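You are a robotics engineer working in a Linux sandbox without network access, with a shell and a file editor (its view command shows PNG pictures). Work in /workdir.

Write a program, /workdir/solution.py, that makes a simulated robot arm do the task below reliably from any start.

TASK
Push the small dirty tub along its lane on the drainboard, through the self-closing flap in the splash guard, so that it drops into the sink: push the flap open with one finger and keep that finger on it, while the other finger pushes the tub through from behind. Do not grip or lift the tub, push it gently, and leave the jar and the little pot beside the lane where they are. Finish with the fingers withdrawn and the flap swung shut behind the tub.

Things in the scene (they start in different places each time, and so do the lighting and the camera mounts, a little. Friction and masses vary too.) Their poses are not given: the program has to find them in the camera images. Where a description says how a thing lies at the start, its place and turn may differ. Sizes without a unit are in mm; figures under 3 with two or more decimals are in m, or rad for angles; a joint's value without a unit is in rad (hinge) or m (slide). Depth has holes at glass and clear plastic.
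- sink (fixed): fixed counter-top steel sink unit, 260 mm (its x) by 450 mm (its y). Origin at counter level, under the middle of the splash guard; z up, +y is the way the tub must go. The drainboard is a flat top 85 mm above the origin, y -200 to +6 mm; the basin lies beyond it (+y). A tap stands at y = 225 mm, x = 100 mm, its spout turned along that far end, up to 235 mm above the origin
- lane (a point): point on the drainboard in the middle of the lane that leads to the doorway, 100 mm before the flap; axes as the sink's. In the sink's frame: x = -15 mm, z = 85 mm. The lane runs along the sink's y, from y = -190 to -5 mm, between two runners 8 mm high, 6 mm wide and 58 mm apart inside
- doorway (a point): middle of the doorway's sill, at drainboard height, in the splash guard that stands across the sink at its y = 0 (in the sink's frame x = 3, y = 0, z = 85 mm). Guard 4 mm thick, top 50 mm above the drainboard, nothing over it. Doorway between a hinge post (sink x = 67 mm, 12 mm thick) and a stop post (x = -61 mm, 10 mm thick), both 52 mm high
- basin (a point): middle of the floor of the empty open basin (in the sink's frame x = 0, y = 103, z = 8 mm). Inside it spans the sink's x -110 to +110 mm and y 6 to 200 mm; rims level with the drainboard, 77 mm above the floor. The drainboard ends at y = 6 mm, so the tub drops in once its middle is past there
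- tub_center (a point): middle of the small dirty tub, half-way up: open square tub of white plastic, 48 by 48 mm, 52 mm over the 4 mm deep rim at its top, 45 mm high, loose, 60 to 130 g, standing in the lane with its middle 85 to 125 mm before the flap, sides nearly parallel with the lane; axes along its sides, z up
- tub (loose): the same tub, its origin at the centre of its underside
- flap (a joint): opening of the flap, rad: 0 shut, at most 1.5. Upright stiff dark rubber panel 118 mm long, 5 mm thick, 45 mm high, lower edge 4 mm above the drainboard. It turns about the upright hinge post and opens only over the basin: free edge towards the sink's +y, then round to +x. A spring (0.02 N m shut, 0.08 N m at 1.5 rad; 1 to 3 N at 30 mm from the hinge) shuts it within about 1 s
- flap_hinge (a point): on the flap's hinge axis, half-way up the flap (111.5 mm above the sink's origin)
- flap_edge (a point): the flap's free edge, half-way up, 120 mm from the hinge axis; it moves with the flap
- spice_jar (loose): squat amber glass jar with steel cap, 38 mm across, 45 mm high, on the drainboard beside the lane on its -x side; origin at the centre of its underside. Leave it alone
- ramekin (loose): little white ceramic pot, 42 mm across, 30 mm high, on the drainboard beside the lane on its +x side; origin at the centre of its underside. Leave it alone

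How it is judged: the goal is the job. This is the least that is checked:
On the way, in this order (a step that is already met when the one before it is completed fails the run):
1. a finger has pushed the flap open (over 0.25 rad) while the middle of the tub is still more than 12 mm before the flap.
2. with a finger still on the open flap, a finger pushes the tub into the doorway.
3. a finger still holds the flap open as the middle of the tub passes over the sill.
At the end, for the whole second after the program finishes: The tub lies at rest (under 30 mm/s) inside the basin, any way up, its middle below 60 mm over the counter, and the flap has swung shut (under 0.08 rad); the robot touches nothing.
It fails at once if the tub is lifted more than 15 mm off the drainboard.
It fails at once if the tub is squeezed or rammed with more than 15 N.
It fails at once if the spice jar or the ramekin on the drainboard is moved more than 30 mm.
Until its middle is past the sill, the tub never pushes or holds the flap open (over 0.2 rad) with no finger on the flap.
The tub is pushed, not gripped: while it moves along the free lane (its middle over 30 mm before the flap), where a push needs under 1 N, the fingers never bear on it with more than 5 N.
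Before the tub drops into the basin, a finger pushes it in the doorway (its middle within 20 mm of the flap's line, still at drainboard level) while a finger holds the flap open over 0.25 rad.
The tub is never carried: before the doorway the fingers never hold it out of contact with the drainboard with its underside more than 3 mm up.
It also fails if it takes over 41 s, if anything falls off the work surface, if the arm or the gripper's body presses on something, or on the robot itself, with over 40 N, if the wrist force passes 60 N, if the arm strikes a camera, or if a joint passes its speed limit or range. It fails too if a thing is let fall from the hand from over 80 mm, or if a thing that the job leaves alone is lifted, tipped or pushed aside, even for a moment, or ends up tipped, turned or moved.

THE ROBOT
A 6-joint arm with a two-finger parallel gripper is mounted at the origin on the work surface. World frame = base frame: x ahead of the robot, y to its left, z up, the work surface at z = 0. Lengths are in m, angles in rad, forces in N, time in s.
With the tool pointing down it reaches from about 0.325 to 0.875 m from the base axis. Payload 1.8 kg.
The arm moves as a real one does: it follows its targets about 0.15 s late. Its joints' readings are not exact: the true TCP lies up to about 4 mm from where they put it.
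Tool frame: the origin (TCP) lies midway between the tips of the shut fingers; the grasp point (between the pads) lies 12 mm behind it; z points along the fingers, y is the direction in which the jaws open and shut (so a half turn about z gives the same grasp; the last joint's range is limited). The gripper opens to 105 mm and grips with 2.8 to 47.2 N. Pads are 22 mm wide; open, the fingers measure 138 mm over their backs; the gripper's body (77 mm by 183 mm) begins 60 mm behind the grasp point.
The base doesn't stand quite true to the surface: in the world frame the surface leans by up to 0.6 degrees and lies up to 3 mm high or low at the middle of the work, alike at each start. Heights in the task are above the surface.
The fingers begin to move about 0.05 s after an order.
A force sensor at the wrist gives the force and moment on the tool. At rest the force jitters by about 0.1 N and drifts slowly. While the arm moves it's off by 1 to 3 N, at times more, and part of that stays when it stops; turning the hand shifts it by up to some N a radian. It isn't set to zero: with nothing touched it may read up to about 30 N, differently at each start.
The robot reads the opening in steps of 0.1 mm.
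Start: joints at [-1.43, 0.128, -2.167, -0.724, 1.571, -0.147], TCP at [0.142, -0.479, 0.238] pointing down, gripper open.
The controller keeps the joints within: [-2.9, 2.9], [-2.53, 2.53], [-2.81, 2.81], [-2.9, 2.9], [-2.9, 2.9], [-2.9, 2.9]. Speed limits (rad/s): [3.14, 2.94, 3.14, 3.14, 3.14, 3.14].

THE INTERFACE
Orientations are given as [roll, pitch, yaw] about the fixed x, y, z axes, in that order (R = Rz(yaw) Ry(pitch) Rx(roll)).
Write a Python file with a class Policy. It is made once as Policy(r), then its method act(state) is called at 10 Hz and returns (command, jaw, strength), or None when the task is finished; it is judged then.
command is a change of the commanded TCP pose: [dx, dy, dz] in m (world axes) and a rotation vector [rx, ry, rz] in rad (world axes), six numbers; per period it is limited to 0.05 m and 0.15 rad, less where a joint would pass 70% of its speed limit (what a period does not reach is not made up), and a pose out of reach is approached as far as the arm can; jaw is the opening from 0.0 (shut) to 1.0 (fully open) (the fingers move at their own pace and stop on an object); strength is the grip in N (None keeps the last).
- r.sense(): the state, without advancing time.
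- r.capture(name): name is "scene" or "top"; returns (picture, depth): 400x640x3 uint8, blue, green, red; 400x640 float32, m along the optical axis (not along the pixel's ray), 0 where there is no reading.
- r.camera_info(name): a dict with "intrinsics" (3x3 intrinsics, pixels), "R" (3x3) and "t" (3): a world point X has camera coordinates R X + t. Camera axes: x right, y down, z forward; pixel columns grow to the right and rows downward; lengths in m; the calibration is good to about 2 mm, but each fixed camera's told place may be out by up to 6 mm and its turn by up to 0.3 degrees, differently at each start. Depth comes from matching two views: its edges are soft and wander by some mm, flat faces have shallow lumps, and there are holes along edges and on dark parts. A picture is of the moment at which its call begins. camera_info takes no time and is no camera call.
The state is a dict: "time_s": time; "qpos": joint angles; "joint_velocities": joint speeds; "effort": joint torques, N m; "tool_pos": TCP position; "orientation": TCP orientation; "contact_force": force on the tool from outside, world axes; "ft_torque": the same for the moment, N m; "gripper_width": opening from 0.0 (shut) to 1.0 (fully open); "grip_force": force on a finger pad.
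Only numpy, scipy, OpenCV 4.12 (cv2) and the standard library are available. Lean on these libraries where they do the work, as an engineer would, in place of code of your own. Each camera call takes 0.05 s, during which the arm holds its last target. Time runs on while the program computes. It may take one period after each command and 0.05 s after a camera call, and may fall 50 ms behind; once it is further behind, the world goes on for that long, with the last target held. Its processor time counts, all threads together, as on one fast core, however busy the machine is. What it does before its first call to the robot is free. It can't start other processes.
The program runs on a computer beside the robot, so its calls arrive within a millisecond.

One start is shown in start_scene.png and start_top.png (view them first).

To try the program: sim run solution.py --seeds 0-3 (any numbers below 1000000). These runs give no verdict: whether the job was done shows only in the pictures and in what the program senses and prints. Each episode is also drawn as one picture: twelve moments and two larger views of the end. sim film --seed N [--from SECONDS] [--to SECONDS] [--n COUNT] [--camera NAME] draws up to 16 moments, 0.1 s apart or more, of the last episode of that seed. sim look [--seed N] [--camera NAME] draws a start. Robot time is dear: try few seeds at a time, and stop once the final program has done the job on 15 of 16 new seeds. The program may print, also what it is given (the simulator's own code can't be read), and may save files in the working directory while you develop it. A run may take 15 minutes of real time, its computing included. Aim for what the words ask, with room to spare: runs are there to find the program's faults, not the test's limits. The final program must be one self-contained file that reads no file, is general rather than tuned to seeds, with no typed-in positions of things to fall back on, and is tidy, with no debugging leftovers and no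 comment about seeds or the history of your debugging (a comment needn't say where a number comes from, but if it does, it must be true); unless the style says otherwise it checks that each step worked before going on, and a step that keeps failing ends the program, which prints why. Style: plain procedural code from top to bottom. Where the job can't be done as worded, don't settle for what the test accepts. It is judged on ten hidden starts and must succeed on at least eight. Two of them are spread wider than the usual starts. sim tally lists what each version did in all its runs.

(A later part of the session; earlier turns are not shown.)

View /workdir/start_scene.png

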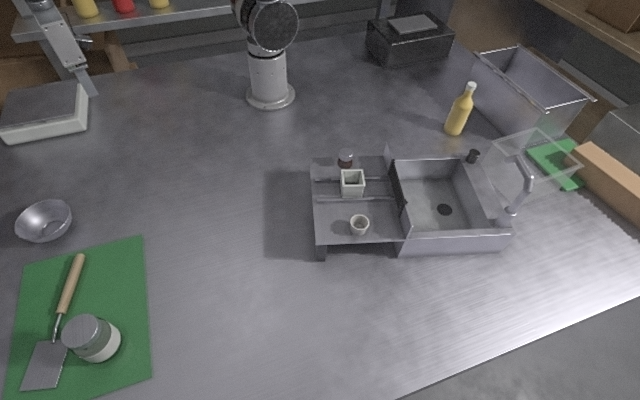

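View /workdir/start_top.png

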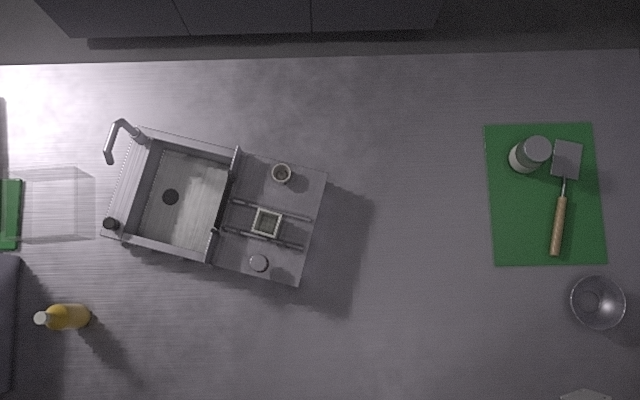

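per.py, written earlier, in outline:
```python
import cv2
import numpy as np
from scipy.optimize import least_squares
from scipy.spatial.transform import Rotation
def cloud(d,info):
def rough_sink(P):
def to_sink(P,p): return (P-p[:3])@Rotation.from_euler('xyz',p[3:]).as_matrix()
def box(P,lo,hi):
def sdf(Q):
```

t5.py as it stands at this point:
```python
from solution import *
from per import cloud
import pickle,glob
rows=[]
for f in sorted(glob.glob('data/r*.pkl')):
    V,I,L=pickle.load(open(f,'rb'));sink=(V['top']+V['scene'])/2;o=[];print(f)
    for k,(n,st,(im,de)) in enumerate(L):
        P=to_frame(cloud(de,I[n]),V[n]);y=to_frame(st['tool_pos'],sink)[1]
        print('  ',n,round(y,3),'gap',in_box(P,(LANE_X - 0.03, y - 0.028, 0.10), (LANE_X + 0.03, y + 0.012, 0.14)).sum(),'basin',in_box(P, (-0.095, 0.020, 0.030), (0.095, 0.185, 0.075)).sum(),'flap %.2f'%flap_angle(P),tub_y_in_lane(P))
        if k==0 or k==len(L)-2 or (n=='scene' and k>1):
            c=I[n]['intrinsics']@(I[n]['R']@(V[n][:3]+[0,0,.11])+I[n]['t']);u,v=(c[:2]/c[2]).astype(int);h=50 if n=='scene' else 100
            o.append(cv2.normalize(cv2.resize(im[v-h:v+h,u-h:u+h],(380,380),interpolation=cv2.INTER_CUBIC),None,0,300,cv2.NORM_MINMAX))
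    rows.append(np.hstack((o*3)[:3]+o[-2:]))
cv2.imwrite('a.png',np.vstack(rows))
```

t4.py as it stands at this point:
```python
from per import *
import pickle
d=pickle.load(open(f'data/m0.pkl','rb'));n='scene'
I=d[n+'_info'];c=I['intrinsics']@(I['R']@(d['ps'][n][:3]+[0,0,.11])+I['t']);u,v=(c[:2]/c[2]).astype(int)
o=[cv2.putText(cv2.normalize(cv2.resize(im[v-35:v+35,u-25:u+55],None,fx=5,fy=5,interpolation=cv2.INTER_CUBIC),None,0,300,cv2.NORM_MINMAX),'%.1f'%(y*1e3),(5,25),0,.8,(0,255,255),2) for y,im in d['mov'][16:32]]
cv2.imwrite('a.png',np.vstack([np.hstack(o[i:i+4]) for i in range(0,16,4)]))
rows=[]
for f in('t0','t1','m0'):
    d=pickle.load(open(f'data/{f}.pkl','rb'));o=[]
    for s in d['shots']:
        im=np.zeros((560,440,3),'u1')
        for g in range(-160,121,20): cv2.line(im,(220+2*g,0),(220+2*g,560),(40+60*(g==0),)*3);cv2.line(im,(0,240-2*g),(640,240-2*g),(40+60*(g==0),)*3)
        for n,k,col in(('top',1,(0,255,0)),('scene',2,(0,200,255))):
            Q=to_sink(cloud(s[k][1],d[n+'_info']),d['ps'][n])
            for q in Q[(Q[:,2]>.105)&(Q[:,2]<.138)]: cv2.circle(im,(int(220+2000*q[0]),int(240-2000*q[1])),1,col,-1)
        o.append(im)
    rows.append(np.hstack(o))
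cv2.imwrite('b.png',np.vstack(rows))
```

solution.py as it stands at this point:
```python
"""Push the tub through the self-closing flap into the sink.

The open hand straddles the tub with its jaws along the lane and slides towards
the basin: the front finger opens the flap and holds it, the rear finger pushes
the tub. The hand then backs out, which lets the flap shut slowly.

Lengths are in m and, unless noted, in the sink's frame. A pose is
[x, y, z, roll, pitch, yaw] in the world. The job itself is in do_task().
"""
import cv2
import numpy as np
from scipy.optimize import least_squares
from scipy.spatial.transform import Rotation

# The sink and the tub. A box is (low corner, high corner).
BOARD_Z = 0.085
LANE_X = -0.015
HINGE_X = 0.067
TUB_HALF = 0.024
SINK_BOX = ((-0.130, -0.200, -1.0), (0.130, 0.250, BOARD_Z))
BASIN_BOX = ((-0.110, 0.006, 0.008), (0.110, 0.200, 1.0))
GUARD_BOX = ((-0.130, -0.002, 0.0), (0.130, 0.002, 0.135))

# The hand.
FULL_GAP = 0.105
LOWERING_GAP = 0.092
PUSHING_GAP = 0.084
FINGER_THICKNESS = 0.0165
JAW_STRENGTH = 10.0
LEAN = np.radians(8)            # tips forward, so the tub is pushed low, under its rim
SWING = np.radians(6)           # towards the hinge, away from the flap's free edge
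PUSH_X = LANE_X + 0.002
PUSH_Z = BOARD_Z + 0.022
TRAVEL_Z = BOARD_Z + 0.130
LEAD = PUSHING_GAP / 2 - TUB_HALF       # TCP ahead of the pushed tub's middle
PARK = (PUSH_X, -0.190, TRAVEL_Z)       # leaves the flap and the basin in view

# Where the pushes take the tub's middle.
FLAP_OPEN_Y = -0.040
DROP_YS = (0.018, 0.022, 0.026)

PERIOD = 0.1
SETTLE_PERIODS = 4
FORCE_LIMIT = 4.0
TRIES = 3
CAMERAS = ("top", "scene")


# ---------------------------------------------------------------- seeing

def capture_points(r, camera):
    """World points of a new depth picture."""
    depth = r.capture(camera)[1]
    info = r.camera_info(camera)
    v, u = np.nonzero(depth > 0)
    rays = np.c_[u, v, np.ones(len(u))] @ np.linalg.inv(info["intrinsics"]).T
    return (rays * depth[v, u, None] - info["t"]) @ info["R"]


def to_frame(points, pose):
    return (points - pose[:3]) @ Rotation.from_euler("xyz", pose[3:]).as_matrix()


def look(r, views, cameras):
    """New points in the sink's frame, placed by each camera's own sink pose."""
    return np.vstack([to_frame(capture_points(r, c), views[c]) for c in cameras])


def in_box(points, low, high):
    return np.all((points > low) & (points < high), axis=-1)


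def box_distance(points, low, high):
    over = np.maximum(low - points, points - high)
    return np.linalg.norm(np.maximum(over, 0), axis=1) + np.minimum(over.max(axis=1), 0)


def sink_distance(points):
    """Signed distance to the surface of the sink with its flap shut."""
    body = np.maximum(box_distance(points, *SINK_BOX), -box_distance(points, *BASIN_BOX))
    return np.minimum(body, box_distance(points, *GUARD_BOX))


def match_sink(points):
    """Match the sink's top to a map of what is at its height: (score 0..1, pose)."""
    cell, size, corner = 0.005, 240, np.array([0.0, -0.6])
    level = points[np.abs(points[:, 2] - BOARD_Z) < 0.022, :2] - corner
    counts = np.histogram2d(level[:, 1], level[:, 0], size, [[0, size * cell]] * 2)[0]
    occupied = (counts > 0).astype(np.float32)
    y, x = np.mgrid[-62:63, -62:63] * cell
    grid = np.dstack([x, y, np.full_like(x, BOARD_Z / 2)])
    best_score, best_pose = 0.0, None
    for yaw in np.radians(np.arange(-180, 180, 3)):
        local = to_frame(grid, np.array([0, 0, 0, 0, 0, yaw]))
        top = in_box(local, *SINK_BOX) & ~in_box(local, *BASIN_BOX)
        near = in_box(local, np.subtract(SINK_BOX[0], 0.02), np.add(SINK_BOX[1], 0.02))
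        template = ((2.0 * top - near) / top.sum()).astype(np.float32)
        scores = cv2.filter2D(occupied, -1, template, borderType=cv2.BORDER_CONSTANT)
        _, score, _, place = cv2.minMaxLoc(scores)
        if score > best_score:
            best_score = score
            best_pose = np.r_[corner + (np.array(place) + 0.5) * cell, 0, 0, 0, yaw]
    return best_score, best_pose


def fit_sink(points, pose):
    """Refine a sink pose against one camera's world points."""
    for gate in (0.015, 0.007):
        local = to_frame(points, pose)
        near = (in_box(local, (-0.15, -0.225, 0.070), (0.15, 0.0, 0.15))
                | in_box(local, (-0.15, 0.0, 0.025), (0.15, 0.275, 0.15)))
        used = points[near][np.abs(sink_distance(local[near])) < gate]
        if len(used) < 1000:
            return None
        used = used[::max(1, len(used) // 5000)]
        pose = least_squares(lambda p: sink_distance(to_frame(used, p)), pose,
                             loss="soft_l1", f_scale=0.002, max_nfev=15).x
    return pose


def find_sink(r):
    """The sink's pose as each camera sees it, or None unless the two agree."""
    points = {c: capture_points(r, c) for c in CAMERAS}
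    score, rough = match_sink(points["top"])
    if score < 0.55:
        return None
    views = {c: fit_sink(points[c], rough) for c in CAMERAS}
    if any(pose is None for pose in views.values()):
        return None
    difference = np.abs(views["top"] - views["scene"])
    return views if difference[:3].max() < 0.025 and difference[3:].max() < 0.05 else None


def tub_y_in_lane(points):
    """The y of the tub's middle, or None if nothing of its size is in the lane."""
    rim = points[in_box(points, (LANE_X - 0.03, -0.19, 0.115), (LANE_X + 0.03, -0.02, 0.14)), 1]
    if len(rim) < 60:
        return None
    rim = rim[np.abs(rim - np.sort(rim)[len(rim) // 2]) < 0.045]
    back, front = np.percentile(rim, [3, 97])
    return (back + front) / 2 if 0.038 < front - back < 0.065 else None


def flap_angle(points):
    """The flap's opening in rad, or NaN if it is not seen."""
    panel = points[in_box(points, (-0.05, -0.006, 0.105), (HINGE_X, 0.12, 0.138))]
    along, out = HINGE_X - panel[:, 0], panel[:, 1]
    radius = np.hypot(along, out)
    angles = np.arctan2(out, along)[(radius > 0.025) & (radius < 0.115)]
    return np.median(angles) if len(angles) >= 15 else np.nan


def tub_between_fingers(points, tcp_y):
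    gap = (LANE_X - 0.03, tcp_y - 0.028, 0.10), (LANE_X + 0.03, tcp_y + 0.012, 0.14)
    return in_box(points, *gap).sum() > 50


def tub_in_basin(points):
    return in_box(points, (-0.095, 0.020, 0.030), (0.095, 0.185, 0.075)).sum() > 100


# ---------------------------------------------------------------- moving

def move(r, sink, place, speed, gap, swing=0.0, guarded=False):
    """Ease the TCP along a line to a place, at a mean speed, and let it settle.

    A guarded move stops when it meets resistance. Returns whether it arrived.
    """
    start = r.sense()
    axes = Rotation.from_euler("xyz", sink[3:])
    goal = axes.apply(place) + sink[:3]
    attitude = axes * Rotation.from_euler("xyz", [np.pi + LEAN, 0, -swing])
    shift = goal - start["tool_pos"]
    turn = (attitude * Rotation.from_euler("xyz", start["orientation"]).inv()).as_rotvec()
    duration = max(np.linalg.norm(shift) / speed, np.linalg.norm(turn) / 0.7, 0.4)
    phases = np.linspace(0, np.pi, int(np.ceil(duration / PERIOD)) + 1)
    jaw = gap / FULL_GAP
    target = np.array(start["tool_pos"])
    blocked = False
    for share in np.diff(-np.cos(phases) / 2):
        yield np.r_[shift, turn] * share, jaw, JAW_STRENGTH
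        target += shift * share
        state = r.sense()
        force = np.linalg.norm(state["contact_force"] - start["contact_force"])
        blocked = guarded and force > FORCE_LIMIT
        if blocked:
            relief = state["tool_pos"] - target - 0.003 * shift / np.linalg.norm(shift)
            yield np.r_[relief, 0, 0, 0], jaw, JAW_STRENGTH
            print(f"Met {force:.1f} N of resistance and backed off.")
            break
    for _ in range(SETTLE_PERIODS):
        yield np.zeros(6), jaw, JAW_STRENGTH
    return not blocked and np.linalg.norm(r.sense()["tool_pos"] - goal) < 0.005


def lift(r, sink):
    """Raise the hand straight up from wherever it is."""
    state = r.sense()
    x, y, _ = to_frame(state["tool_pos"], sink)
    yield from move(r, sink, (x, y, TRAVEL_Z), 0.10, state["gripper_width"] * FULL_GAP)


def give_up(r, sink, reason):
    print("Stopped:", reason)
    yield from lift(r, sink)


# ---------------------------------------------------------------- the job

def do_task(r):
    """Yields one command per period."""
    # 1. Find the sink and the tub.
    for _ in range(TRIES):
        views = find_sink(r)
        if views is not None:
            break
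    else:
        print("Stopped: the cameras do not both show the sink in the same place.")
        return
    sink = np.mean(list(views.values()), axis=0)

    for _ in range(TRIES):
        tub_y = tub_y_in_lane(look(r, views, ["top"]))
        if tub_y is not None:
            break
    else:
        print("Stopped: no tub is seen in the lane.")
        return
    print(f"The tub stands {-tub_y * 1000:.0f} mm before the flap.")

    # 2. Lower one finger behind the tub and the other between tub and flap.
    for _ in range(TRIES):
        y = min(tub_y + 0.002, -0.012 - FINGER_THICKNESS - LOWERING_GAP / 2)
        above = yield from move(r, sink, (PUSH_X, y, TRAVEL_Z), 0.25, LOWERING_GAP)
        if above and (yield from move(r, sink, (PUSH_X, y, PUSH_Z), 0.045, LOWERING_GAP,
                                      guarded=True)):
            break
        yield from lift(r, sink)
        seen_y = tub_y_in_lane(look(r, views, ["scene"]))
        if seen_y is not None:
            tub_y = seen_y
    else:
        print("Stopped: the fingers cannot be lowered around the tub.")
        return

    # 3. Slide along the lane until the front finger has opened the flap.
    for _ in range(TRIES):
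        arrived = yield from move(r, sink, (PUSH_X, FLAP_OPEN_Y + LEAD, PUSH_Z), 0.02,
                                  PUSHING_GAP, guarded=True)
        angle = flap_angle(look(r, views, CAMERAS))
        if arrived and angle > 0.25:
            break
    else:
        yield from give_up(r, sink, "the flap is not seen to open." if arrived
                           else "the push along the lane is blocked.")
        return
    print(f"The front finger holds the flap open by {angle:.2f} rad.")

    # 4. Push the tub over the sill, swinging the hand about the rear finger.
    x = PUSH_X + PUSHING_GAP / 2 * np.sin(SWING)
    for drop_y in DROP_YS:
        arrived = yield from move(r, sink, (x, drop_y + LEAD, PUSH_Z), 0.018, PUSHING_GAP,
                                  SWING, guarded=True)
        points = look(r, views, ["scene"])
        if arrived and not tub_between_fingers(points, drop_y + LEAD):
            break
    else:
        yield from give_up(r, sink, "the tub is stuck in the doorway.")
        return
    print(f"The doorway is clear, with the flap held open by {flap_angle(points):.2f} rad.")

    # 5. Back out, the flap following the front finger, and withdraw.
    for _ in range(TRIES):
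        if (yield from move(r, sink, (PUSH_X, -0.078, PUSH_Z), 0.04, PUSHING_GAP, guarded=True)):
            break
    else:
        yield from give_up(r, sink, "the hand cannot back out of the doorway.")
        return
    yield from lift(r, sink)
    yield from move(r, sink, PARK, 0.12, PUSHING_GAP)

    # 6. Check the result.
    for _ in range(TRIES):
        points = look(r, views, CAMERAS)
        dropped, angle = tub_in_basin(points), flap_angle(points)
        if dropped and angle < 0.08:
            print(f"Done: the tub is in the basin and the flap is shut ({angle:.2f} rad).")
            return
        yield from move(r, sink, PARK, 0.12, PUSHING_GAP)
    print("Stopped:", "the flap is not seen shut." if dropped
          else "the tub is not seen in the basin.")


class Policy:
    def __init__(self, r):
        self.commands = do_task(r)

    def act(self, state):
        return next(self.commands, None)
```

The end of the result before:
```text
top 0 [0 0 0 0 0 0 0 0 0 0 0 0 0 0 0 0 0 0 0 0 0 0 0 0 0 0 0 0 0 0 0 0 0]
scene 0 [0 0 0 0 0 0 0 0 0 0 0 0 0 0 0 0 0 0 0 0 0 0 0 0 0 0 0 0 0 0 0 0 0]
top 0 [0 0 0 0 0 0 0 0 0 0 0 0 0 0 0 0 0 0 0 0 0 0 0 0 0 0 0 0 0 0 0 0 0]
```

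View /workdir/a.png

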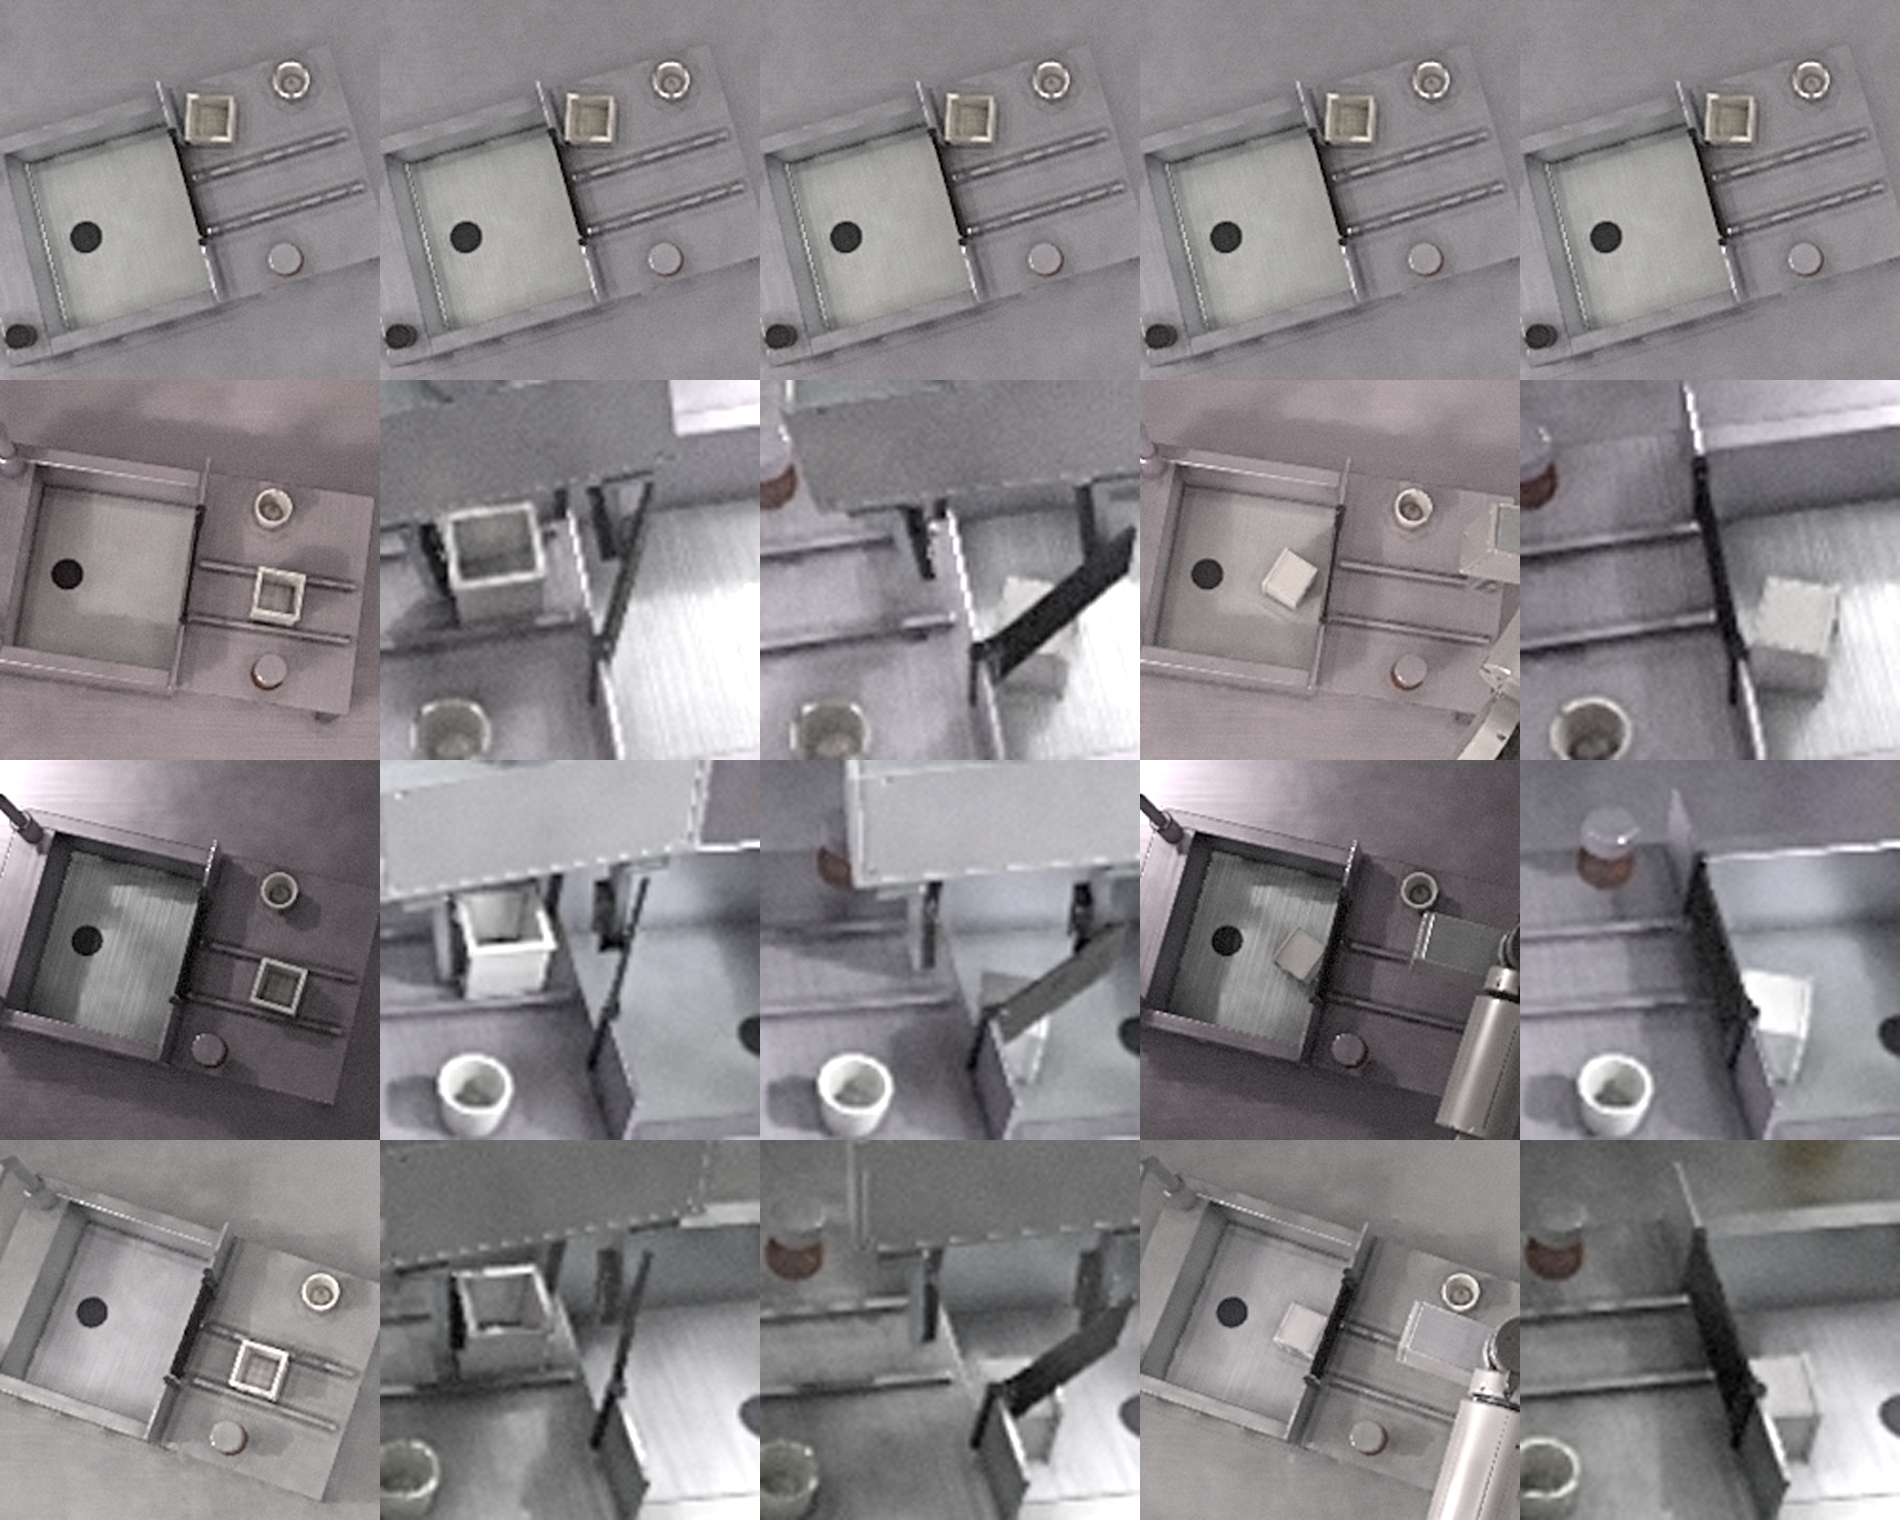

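```bash
cd /workdir; time sim look --seed 8 --camera top; for s in $(seq 9 47); do sim look --seed $s --camera top; done | tail -3; ls pics | head -70
```

```text
picture: /workdir/pics/look_1.png
picture: /workdir/pics/look_38.png
picture: /workdir/pics/look_39.png
picture: /workdir/pics/look_40.png
film_10_1.png
film_10_2.png
film_11_4.png
film_15_5.png
film_15_6.png
film_15_7.png
film_8_1.png
film_8_2.png
look_1.png
look_10.png
look_11.png
look_12.png
look_13.png
look_14.png
look_15.png
look_16.png
look_17.png
look_18.png
look_19.png
look_2.png
look_20.png
look_21.png
look_22.png
look_23.png
look_24.png
look_25.png
look_26.png
look_27.png
look_28.png
look_29.png
look_3.png
look_30.png
look_31.png
look_32.png
look_33.png
look_34.png
look_35.png
look_36.png
look_37.png
look_38.png
look_39.png
look_4.png
look_40.png
look_5.png
look_6.png
look_7.png
look_8.png
look_9.png
part_0_2.png

real	0m0.178s
user	0m0.018s
sys	0m0.007s
```

```bash
cd /workdir; cat > m.py <<'E'
import cv2,numpy as np,sys
a=int(sys.argv[1])
o=[cv2.putText(cv2.resize(cv2.imread(f'pics/look_{i}.png'),(640,400))[60:350,170:530].copy(),str(i+7),(5,25),0,.8,(0,255,255),2) for i in range(a,a+40)]
cv2.imwrite(sys.argv[2],np.vstack([np.hstack(o[i:i+5]) for i in range(0,40,5)]))
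E
python3 m.py 1 a.png
```

View /workdir/a.png

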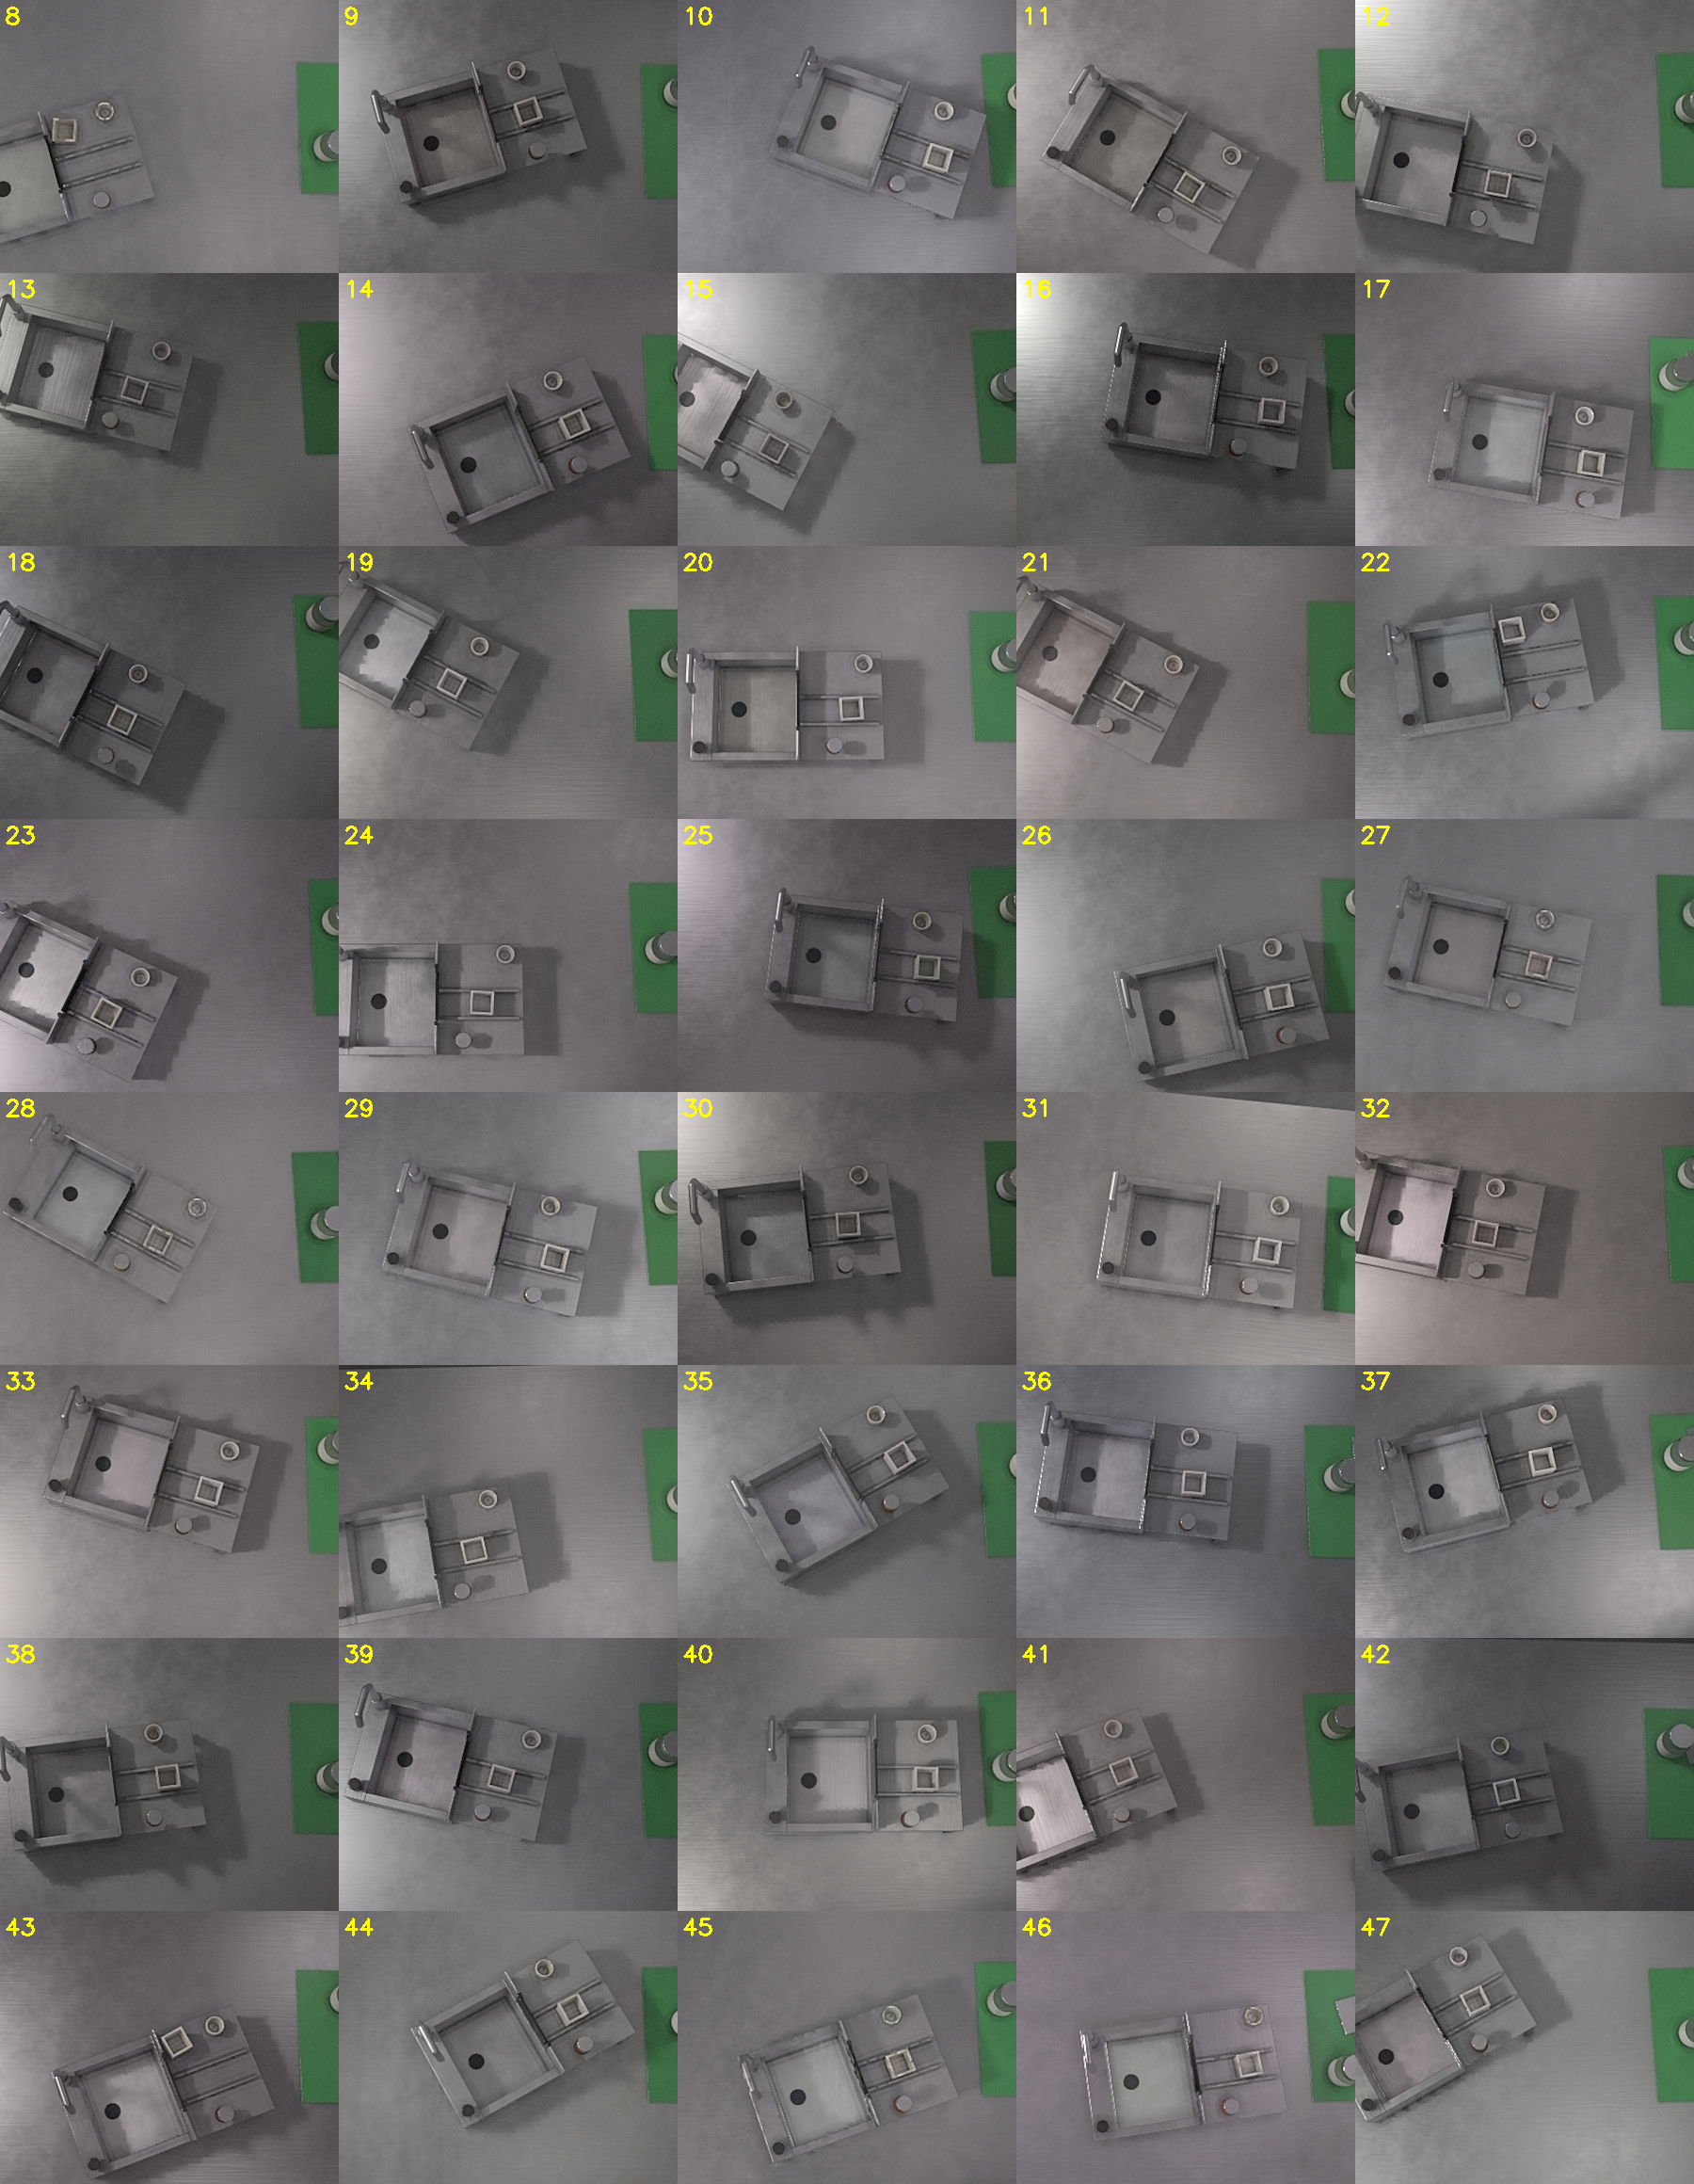

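```bash
cd /workdir; python3 - <<'E'
s=open('solution.py').read()
s=s.replace('''        print("Stopped: no tub is seen in the lane.")
''','''        print("Stopped: no tub is seen in the lane. One that stands outside it "
              "cannot be brought over the runners without lifting or toppling it.")
''')
s=s.replace("# Where the pushes take the tub's middle.\nFLAP_OPEN_Y = -0.040","# Where the pushes take the tub's middle; each further try goes a little further.\nFLAP_OPEN_YS = (-0.040, -0.036, -0.032)")
s=s.replace('''    for _ in range(TRIES):
        arrived = yield from move(r, sink, (PUSH_X, FLAP_OPEN_Y + LEAD''','''    for open_y in FLAP_OPEN_YS:
        arrived = yield from move(r, sink, (PUSH_X, open_y + LEAD''')
s=s.replace("(0.095, 0.185, 0.075)).sum() > 100","(0.095, 0.185, 0.075)).sum() > 200")
open('solution.py','w').write(s)
from solution import *
from per import cloud
import pickle
for f in('t0','t1','m0'):
    d=pickle.load(open(f'data/{f}.pkl','rb'))
    for s in d['shots']:
        P=np.vstack([to_frame(cloud(s[k][1],d[n+'_info']),d['ps'][n]) for n,k in(('top',1),('scene',2))])
        print(f,in_box(P,(-0.095, 0.020, 0.030), (0.095, 0.185, 0.075)).sum(),round(flap_angle(P),2))
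E
sim run solution.py --seeds 100-105 | tee r1.txt
```

```text
t0 29 0.01
t0 85 0.52
t0 335 0.96
t0 460 0.02
t1 24 -0.04
t1 109 0.49
t1 241 0.9
t1 231 -0.03
m0 31 0.01
m0 120 0.48
m0 292 0.93
m0 434 0.01
seed 100: ran (22.47 s, 0.97 s of it while the program computed)
  peaks (forces smoothed over 0.04 s; joint_speed as a share of its limit): {'wrist_N': 1.07, 'joint_speed': 0.29}
  printed:
    The tub stands 98 mm before the flap.
    The front finger holds the flap open by 0.45 rad.
    The doorway is clear, with the flap held open by 1.06 rad.
    Done: the tub is in the basin and the flap is shut (-0.02 rad).
seed 101: ran (21.42 s, 0.92 s of it while the program computed)
  peaks (forces smoothed over 0.04 s; joint_speed as a share of its limit): {'wrist_N': 1.21, 'joint_speed': 0.25}
  printed:
    The tub stands 88 mm before the flap.
    The front finger holds the flap open by 0.37 rad.
    The doorway is clear, with the flap held open by 1.02 rad.
    Done: the tub is in the basin and the flap is shut (-0.02 rad).
seed 102: ran (22.84 s, 0.94 s of it while the program computed)
  peaks (forces smoothed over 0.04 s; joint_speed as a share of its limit): {'wrist_N': 1.07, 'joint_speed': 0.24}
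  printed:
    The tub stands 110 mm before the flap.
    The front finger holds the flap open by 0.48 rad.
    The doorway is clear, with the flap held open by 1.05 rad.
    Done: the tub is in the basin and the flap is shut (-0.03 rad).
seed 103: ran (23.77 s, 1.07 s of it while the program computed)
  peaks (forces smoothed over 0.04 s; joint_speed as a share of its limit): {'wrist_N': 1.01, 'joint_speed': 0.19}
  printed:
    The tub stands 122 mm before the flap.
    The front finger holds the flap open by 0.40 rad.
    The doorway is clear, with the flap held open by 1.01 rad.
    Done: the tub is in the basin and the flap is shut (-0.04 rad).
seed 104: ran (22.12 s, 1.02 s of it while the program computed)
  peaks (forces smoothed over 0.04 s; joint_speed as a share of its limit): {'wrist_N': 1.23, 'joint_speed': 0.26}
  printed:
    The tub stands 95 mm before the flap.
    The front finger holds the flap open by 0.47 rad.
    The doorway is clear, with the flap held open by 1.02 rad.
    Done: the tub is in the basin and the flap is shut (-0.02 rad).
seed 105: ran (23.76 s, 1.06 s of it while the program computed)
  peaks (forces smoothed over 0.04 s; joint_speed as a share of its limit): {'wrist_N': 1.26, 'joint_speed': 0.28}
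  printed:
    The tub stands 114 mm before the flap.
    The front finger holds the flap open by 0.39 rad.
    The doorway is clear, with the flap held open by 0.87 rad.
    Done: the tub is in the basin and the flap is shut (-0.02 rad).
seed 100 drawn, picture: /workdir/pics/film_21_100.png
seed 101 drawn, picture: /workdir/pics/film_21_101.png
seed 102 drawn, picture: /workdir/pics/film_21_102.png
seed 103 drawn, picture: /workdir/pics/film_21_103.png
seed 104 drawn, picture: /workdir/pics/film_21_104.png
seed 105 drawn, picture: /workdir/pics/film_21_105.png
6 run
```

```bash
cd /workdir; mkdir -p old; mv data/r*.pkl old; cat solution.py tail.txt > dbg.py; sim run dbg.py --seeds 105; python3 t5.py; python3 - <<'E'
from solution import *
from per import cloud
import pickle,glob
V,I,L=pickle.load(open(glob.glob('data/r*')[0],'rb'));o=[]
for ks in((3,4),(5,)):
    im=np.zeros((700,950,3),'u1')
    for g in range(-160,121,10): cv2.line(im,(400+3*g,0),(400+3*g,700),(40+60*(g==0),)*3);cv2.line(im,(0,400-3*g),(950,400-3*g),(40+60*(g==0),)*3)
    for k in ks:
        n=L[k][0];Q=to_frame(cloud(L[k][2][1],I[n]),V[n])
        for q in Q[(Q[:,2]>.105)&(Q[:,2]<.138)]: cv2.circle(im,(int(400+3000*q[0]),int(400-3000*q[1])),2,(0,255,255*(n=='scene')),-1)
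    o.append(im)
cv2.imwrite('a.png',np.vstack([cv2.imread('a.png'),np.hstack(o)]))
E
```

View /workdir/a.png

```text
seed 105: ran (23.72 s, 1.02 s of it while the program computed)
  peaks (forces smoothed over 0.04 s; joint_speed as a share of its limit): {'wrist_N': 1.27, 'joint_speed': 0.28}
  printed:
    [0.605 0.188 0.002 0.002 0.002 0.008] [-5.  6.  1.  3. -7. 11.]
    The tub stands 113 mm before the flap.
    The front finger holds the flap open by 0.39 rad.
    The doorway is clear, with the flap held open by 0.87 rad.
    Done: the tub is in the basin and the flap is shut (-0.02 rad).
seed 105 drawn, picture: /workdir/pics/film_22_105.png
1 run
data/r+007.pkl
   top -0.663 gap 2 basin 24 flap -0.01 -0.1131811619544445
   scene -0.663 gap 0 basin 41 flap -0.03 -0.11589037050952683
   top -0.663 gap 1 basin 11 flap -0.01 -0.11305127918096519
   top -0.022 gap 0 basin 54 flap 0.51 None
   scene -0.022 gap 182 basin 93 flap 0.34 None
   scene 0.036 gap 3 basin 245 flap 0.87 None
   top -0.19 gap 0 basin 236 flap 0.01 None
   scene -0.19 gap 0 basin 73 flap -0.03 None
```

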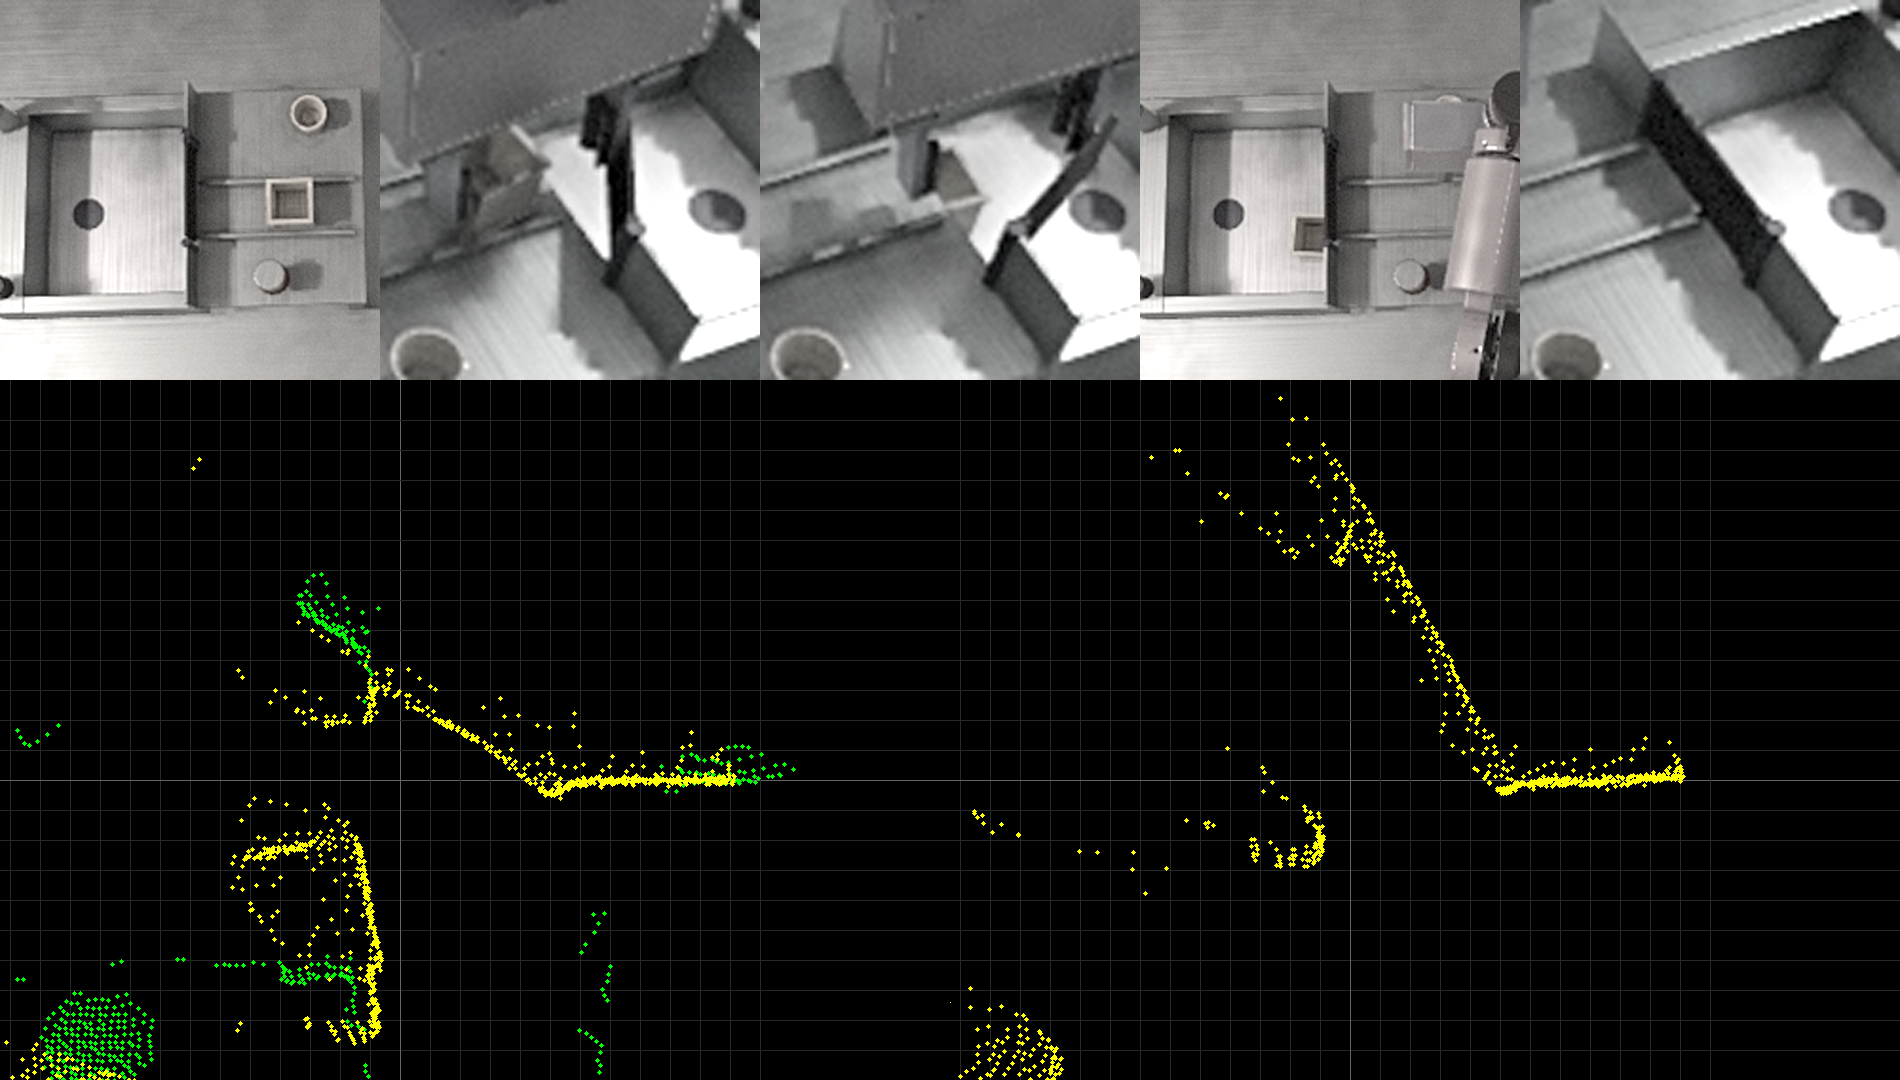

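```bash
cd /workdir; cat > t6.py <<'E'
from solution import *
from per import cloud
import pickle,glob
np.set_printoptions(precision=1,suppress=True)
V,II,L=pickle.load(open(glob.glob('data/r*')[0],'rb'));o=[]
print(match_sink(cloud(L[0][2][1],II['top']))[1]*1e3,{k:v*1e3 for k,v in V.items()})
for k,(n,st,(im,de)) in enumerate(L):
    Q=to_frame(cloud(de,II[n]),V[n]);g=Q[in_box(Q,(-.2,-.006,.105),(.2,.006,.138))];t=Q[in_box(Q,(-.06,-.15,.115),(.03,-.012,.138))]
    print(k,n,'guard x',np.percentile(g[:,0],[0,100])*1e3,'tub x',np.percentile(t[:,0],[3,97])*1e3 if len(t) else None)
    if k<2:
        p=V[n];I=II[n];y,x=np.mgrid[270:-220:-.5,-150:150:.5]*1e-3
        W=np.dstack([x,y,x*0+.085])@Rotation.from_euler('xyz',p[3:]).as_matrix().T+p[:3]
        c=(W@I['R'].T+I['t'])@I['intrinsics'].T;c=(c[...,:2]/c[...,2:]).astype('f4')
        im=cv2.remap(im,c,None,cv2.INTER_CUBIC)
        for X,Y in[(a,b) for a in(-130,130) for b in(-200,-100,100,250)]+[(a,b) for a in(-110,110) for b in(6,200)]+[(a,b) for a in(-47,17) for b in(-190,-50)]+[(67,0)]: cv2.circle(im,(2*X+300,540-2*Y),3,(0,0,255),-1)
        o.append(im)
    if k in(4,5):
        S=Q[(Q[:,2]>.105)&(Q[:,2]<.138)&(abs(Q[:,0])<.08)]
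        for y0 in range(-90,110,10):
            s=S[abs(S[:,1]*1e3-y0)<5,0]*1e3
            if len(s)>8: print('     y',y0,len(s),np.percentile(s,[10,50,90]))
cv2.imwrite('c.png',np.hstack(o))
E
python3 t6.py
```

View /workdir/c.png

```text
[602.5 187.5   0.    0.    0.    0. ] {'top': array([605. , 187.9,   2.3,   1.9,   1.6,   7.6]), 'scene': array([609.5, 182.1,   1.2,  -0.9,   8.3,  -3.1])}
0 top guard x [-129.5  132.4] tub x [-40.4   9.5]
1 scene guard x [-156.5  110.5] tub x [-57.3  -5.5]
2 top guard x [-128.  130.] tub x [-39.3   9.6]
3 top guard x [ 86.9 131. ] tub x [-39.2  23.2]
4 scene guard x [ 35.3 111.5] tub x [-46.4  -6.8]
     y -90 10 [-20.6 -15.4 -11.6]
     y -80 52 [-30.7  -9.2  -7.5]
     y -70 23 [-11.7  -9.5  -8.4]
     y -60 40 [-18.1  -8.6  -6.5]
     y -50 34 [-42.3  -9.8  -7.8]
     y -40 35 [-49.4 -11.4 -10.1]
     y -30 52 [-51.1 -17.3 -11.9]
     y -20 82 [-44.3 -33.1 -14.8]
     y -10 15 [-49.5 -24.7  51. ]
     y 0 149 [47.4 61.1 75.8]
     y 10 35 [23.9 33.  50.6]
     y 20 68 [-25.8   6.8  32.8]
     y 30 42 [-31.3  -8.4   5.9]
     y 40 11 [-19.1 -10.5  -2.7]
5 scene guard x [-156.9  111.1] tub x [-32.2  -9.3]
     y -30 27 [-31.8 -18.9 -11.8]
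     y -20 51 [-32.3 -11.   -9.5]
     y -10 15 [-47.8 -14.2 -11.3]
     y 0 149 [49.2 61.3 75.3]
     y 10 18 [36.6 47.8 68.6]
     y 20 16 [31.6 40.3 42.7]
     y 30 16 [30.4 36.1 38.6]
     y 40 15 [28.2 32.7 34.4]
     y 50 15 [22.5 27.1 29.9]
     y 60 17 [15.4 20.2 24.5]
     y 70 33 [-4.2 11.3 17.8]
     y 80 47 [-20.7  -0.8  10.2]
     y 90 21 [-40.9   1.3   6.8]
     y 100 13 [-37.1  -4.6   0.9]
6 top guard x [-128.2  134.6] tub x [-55.5  19.4]
7 scene guard x [-156.1  110.8] tub x None
```

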